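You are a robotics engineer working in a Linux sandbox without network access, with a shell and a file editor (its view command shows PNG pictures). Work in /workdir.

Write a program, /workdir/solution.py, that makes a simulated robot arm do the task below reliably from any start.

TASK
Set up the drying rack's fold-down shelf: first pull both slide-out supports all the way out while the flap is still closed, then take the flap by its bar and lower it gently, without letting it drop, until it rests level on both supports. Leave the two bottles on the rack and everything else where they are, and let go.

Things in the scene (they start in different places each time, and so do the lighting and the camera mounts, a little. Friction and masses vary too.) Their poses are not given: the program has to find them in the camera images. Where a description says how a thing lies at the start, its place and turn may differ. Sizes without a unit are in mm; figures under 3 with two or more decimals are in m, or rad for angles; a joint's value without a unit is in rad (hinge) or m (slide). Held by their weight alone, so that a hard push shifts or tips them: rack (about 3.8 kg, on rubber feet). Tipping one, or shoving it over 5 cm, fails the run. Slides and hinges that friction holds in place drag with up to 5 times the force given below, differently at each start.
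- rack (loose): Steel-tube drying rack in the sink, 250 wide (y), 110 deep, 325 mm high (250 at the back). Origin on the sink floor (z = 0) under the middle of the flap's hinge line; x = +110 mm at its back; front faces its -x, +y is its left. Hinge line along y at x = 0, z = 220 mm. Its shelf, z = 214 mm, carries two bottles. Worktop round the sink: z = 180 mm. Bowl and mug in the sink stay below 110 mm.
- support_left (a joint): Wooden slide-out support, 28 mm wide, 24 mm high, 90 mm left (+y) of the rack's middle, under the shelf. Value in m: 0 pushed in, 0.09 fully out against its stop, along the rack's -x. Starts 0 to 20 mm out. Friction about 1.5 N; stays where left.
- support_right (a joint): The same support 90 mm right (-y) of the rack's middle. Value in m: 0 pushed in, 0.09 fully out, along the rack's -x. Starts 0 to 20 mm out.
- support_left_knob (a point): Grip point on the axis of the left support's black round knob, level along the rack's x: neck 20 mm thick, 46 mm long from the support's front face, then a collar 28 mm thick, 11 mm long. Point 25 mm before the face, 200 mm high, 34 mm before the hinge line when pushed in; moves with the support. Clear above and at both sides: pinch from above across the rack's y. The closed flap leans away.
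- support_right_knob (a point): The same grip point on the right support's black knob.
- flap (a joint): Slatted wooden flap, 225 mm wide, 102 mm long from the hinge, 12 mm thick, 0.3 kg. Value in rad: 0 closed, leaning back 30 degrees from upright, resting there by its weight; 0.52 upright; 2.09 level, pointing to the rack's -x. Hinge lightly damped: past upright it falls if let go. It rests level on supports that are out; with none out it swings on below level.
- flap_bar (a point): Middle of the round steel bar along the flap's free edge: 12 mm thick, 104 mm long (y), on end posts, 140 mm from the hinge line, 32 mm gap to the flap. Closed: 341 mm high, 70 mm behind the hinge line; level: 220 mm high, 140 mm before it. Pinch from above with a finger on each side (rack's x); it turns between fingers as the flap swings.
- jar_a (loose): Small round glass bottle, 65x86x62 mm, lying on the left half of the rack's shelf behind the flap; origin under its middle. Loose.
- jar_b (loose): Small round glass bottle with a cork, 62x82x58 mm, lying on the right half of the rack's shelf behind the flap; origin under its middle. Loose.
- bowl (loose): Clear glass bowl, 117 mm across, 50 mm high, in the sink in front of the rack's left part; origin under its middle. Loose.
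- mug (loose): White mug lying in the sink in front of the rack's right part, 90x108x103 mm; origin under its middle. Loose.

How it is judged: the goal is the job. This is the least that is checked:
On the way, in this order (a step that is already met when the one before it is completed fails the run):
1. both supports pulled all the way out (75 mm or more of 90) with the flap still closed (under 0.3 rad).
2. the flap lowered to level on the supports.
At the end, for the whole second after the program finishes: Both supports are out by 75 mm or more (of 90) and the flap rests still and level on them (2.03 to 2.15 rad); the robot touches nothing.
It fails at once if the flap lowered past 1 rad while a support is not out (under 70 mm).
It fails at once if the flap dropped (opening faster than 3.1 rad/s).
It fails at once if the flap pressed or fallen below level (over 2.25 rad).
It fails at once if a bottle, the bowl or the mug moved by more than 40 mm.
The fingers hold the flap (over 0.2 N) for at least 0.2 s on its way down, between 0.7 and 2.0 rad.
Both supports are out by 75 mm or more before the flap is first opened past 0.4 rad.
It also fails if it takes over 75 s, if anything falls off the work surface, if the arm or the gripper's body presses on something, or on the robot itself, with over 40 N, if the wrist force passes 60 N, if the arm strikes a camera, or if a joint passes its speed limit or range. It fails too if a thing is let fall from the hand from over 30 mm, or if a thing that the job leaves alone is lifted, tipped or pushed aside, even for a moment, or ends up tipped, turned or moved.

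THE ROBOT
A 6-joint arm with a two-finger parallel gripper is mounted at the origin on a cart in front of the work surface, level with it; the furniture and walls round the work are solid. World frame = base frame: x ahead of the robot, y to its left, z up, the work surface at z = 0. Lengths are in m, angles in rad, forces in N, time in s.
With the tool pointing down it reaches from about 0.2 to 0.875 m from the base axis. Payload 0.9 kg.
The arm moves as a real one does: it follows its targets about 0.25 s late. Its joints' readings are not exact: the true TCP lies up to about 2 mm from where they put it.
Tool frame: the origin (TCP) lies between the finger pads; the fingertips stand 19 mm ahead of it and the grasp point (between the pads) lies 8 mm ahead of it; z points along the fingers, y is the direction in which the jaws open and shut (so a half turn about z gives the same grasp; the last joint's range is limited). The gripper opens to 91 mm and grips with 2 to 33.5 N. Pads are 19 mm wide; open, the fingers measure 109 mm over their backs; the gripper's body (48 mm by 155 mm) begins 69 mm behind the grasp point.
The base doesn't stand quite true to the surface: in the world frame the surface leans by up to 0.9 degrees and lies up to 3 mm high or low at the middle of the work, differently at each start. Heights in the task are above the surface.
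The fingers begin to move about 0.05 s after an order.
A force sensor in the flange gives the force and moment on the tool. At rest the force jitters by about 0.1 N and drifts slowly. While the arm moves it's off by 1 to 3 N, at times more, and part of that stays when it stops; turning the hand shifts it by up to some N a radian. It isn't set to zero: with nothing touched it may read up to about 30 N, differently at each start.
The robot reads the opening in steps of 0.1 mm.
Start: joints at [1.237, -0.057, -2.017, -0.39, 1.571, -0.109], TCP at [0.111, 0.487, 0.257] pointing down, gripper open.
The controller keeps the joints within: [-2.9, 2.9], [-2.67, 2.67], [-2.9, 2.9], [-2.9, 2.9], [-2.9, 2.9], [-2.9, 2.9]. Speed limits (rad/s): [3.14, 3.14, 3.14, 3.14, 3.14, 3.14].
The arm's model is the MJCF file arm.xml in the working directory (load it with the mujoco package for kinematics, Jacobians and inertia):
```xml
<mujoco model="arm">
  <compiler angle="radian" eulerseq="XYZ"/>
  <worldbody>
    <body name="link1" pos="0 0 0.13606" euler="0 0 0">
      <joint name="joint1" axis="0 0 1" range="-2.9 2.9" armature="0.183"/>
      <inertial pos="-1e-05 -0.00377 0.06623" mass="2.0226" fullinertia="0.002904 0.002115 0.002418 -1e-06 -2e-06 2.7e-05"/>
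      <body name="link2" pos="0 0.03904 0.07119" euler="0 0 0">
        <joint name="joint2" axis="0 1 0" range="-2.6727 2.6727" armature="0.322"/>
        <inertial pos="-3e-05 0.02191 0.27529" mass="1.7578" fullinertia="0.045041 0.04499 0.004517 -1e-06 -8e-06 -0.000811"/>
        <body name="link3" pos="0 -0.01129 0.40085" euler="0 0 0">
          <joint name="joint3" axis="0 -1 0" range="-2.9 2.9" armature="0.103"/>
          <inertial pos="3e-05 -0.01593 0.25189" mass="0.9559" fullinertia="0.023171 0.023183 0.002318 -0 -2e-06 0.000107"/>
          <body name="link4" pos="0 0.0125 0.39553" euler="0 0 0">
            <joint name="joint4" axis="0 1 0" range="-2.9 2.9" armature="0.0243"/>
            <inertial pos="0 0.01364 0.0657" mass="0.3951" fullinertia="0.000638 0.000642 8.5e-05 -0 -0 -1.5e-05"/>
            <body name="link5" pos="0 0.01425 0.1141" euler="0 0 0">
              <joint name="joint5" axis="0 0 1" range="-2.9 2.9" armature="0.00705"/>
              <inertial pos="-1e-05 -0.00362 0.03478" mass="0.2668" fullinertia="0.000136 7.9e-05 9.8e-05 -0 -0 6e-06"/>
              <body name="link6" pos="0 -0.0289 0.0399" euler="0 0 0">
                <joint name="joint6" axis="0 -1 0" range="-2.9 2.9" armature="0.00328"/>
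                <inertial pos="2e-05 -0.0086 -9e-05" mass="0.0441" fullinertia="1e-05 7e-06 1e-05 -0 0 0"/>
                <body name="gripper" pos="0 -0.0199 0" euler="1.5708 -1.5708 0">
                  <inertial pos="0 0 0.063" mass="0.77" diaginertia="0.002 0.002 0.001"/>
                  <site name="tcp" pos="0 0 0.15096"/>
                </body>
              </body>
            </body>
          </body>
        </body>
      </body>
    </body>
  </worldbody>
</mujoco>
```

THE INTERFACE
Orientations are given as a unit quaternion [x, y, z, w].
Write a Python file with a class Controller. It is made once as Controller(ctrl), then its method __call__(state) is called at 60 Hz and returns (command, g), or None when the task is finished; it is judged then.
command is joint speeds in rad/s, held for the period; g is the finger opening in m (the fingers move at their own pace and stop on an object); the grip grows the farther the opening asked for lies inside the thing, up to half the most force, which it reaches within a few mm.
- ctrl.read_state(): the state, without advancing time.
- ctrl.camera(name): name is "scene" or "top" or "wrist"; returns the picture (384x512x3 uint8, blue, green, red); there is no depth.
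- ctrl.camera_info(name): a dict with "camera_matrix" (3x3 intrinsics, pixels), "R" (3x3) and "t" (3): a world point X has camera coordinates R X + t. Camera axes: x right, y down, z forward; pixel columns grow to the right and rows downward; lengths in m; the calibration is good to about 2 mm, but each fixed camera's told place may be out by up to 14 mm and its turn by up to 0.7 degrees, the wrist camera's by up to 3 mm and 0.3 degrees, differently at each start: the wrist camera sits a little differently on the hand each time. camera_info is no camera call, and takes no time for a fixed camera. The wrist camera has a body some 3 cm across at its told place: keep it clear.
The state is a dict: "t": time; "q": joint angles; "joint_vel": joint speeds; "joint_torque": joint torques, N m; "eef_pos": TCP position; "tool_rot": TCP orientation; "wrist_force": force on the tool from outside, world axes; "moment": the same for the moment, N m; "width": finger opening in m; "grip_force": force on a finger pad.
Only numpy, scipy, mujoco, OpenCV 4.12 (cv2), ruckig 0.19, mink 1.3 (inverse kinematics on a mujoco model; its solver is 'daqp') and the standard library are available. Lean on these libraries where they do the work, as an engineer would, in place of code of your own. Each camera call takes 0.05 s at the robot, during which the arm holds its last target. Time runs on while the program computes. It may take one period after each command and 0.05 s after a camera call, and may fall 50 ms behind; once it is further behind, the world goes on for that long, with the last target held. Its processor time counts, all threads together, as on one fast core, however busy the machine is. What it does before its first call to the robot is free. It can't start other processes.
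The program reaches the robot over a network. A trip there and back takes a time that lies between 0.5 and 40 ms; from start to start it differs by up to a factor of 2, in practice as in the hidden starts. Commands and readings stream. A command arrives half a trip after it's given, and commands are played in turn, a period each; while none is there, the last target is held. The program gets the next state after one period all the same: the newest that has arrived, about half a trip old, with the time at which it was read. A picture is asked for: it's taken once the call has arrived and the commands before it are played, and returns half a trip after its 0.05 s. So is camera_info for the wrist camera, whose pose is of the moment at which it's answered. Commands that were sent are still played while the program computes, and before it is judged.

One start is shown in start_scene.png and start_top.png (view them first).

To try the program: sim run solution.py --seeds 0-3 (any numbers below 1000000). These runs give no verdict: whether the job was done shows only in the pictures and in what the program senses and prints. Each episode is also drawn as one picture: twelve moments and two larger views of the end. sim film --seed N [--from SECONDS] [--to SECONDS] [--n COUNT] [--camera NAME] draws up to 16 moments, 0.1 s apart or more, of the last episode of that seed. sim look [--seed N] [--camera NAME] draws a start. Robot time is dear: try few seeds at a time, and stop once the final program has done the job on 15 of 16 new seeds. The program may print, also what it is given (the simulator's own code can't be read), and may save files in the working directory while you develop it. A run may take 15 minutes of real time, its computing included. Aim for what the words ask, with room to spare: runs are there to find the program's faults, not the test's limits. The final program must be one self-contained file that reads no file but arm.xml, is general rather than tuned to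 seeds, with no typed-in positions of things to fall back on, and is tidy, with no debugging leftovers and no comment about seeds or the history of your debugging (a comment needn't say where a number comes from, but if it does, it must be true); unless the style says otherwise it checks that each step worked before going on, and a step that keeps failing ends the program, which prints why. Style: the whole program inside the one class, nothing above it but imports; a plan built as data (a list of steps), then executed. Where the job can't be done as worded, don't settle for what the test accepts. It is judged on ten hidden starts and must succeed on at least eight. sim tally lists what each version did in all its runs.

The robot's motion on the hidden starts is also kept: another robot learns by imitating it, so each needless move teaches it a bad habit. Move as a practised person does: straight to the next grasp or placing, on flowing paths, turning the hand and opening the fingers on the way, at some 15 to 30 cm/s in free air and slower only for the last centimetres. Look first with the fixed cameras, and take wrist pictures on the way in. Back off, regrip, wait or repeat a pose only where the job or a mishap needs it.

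View /workdir/start_scene.png

View /workdir/start_top.png

```bash
cd /workdir; ls -la; sim --help; sim run --help; sim look --help; sim film --help; nproc
```

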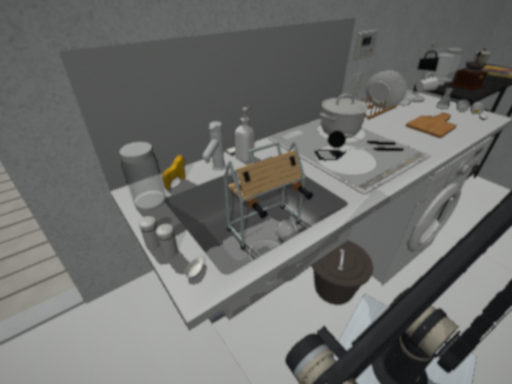

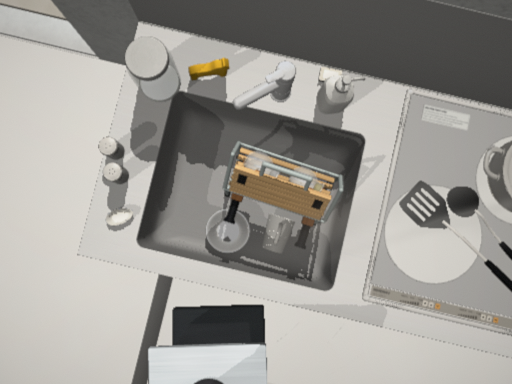

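```text
total 484
drwxr-xr-x  3 agent agent   4096 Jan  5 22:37 .
drwxr-xr-x 23 root  root    4096 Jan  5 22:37 ..
-rw-r--r--  1 agent agent   2070 Jan  1  1970 arm.xml
drwxr-xr-x  2 agent agent   4096 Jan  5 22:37 pics
-rw-r--r--  1 agent agent 231645 Jan  1  1970 start_scene.png
-rw-r--r--  1 agent agent 243750 Jan  1  1970 start_top.png
usage: sim [-h] {run,look,film,tally} ...

positional arguments:
  {run,look,film,tally}

options:
  -h, --help            show this help message and exit
usage: sim run [-h] [--seeds SEEDS] [--film] program

positional arguments:
  program

options:
  -h, --help     show this help message and exit
  --seeds SEEDS
  --film
usage: sim look [-h] [--seed SEED] [--camera CAMERA]

options:
  -h, --help       show this help message and exit
  --seed SEED
  --camera CAMERA
usage: sim film [-h] [--seed SEED] [--from START] [--to STOP] [--n N]
                [--camera CAMERA]

options:
  -h, --help       show this help message and exit
  --seed SEED
  --from START
  --to STOP
  --n N
  --camera CAMERA
4
```

```bash
cd /workdir; cat arm.xml | head -3; for s in 1 2 3; do sim look --seed $s --camera top; done; sim look --seed 1 --camera wrist; sim look --seed 1; ls -la . pics; sim tally
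```

```text
<mujoco model="arm">
  <compiler angle="radian" eulerseq="XYZ"/>
  <worldbody>
picture: /workdir/pics/look_1.png
picture: /workdir/pics/look_2.png
picture: /workdir/pics/look_3.png
picture: /workdir/pics/look_4.png
picture: /workdir/pics/look_5.png
.:
total 484
drwxr-xr-x  3 agent agent   4096 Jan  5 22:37 .
drwxr-xr-x 23 root  root    4096 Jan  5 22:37 ..
-rw-r--r--  1 agent agent   2070 Jan  1  1970 arm.xml
drwxr-xr-x  2 agent agent   4096 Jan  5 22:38 pics
-rw-r--r--  1 agent agent 231645 Jan  1  1970 start_scene.png
-rw-r--r--  1 agent agent 243750 Jan  1  1970 start_top.png

pics:
total 1236
drwxr-xr-x 2 agent agent   4096 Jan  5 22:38 .
drwxr-xr-x 3 agent agent   4096 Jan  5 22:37 ..
-rw-r--r-- 1 agent agent 245575 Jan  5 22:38 look_1.png
-rw-r--r-- 1 agent agent 250346 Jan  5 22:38 look_2.png
-rw-r--r-- 1 agent agent 245814 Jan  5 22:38 look_3.png
-rw-r--r-- 1 agent agent 272443 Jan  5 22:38 look_4.png
-rw-r--r-- 1 agent agent 232329 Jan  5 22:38 look_5.png
no runs yet
```

```bash
cd /workdir; python -c "
import cv2,numpy as np
I=[cv2.imread(f'pics/look_{i}.png') for i in range(1,6)]+[cv2.imread('start_scene.png')]
cv2.imwrite('m.png',np.vstack([np.hstack(I[:3]),np.hstack(I[3:])]))"
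mkdir -p dev data
cat > dev/grab.py <<'E'
import numpy as np, pickle, time, cv2
class Controller:
    def __init__(s,c):
        d={n:(c.camera(n),c.camera_info(n)) for n in ('top','scene','wrist')}
        d['state']=c.read_state()
        k=int(d['top'][0].astype(np.int64).sum())
        pickle.dump(d,open(f'/workdir/data/start_{k}.pkl','wb'))
        print(k)
        for n in ('top','scene','wrist'):
            i=d[n][1]; print(n,np.round(-np.array(i['R']).T@i['t'],4))
    def __call__(s,st): return None
E
sim run dev/grab.py --seeds 0-7; ls data
```

View /workdir/m.png

```text
seed 0: ran (1.55 s)
  peaks (forces smoothed over 0.04 s; joint_speed as a share of its limit): {'wrist_N': 0.01, 'joint_speed': 0.0}
  printed:
    89429337
    top [ 0.4889 -0.1182  1.5257]
    scene [0.1012 0.4403 0.7688]
    wrist [0.1477 0.552  0.388 ]
seed 1: ran (1.59 s)
  peaks (forces smoothed over 0.04 s; joint_speed as a share of its limit): {'wrist_N': 0.01, 'joint_speed': 0.0}
  printed:
    91600741
    top [ 0.4972 -0.1119  1.5127]
    scene [0.1301 0.4681 0.7609]
    wrist [0.1471 0.5522 0.3879]
seed 2: ran (1.58 s)
  peaks (forces smoothed over 0.04 s; joint_speed as a share of its limit): {'wrist_N': 0.01, 'joint_speed': 0.0}
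  printed:
    92136590
    top [ 0.4676 -0.1406  1.549 ]
    scene [0.0917 0.4449 0.7661]
    wrist [0.148  0.5519 0.388 ]
seed 3: ran (1.55 s)
  peaks (forces smoothed over 0.04 s; joint_speed as a share of its limit): {'wrist_N': 0.01, 'joint_speed': 0.0}
  printed:
    88409361
    top [ 0.4631 -0.1311  1.5396]
    scene [0.0946 0.4631 0.7603]
    wrist [0.149  0.5516 0.388 ]
seed 4: ran (1.61 s)
  peaks (forces smoothed over 0.04 s; joint_speed as a share of its limit): {'wrist_N': 0.02, 'joint_speed': 0.0}
  printed:
    86134532
    top [ 0.4955 -0.1121  1.5087]
    scene [0.1185 0.4768 0.7903]
    wrist [0.1471 0.5522 0.388 ]
seed 5: ran (1.55 s)
  peaks (forces smoothed over 0.04 s; joint_speed as a share of its limit): {'wrist_N': 0.01, 'joint_speed': 0.0}
  printed:
    87336213
    top [ 0.4596 -0.1372  1.5367]
    scene [0.1119 0.4696 0.7662]
    wrist [0.1471 0.5522 0.388 ]
seed 6: ran (1.61 s)
  peaks (forces smoothed over 0.04 s; joint_speed as a share of its limit): {'wrist_N': 0.01, 'joint_speed': 0.0}
  printed:
    80665766
    top [ 0.48   -0.1381  1.5474]
    scene [0.1291 0.4793 0.794 ]
    wrist [0.1471 0.5522 0.388 ]
seed 7: ran (1.61 s)
  peaks (forces smoothed over 0.04 s; joint_speed as a share of its limit): {'wrist_N': 0.13, 'joint_speed': 0.0}
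  printed:
    81554356
    top [ 0.4671 -0.1268  1.5118]
    scene [0.0796 0.4508 0.7584]
    wrist [0.1488 0.5515 0.3852]
8 run
start_80665766.pkl
start_81554356.pkl
start_86134532.pkl
start_87336213.pkl
start_88409361.pkl
start_89429337.pkl
start_91600741.pkl
start_92136590.pkl
```

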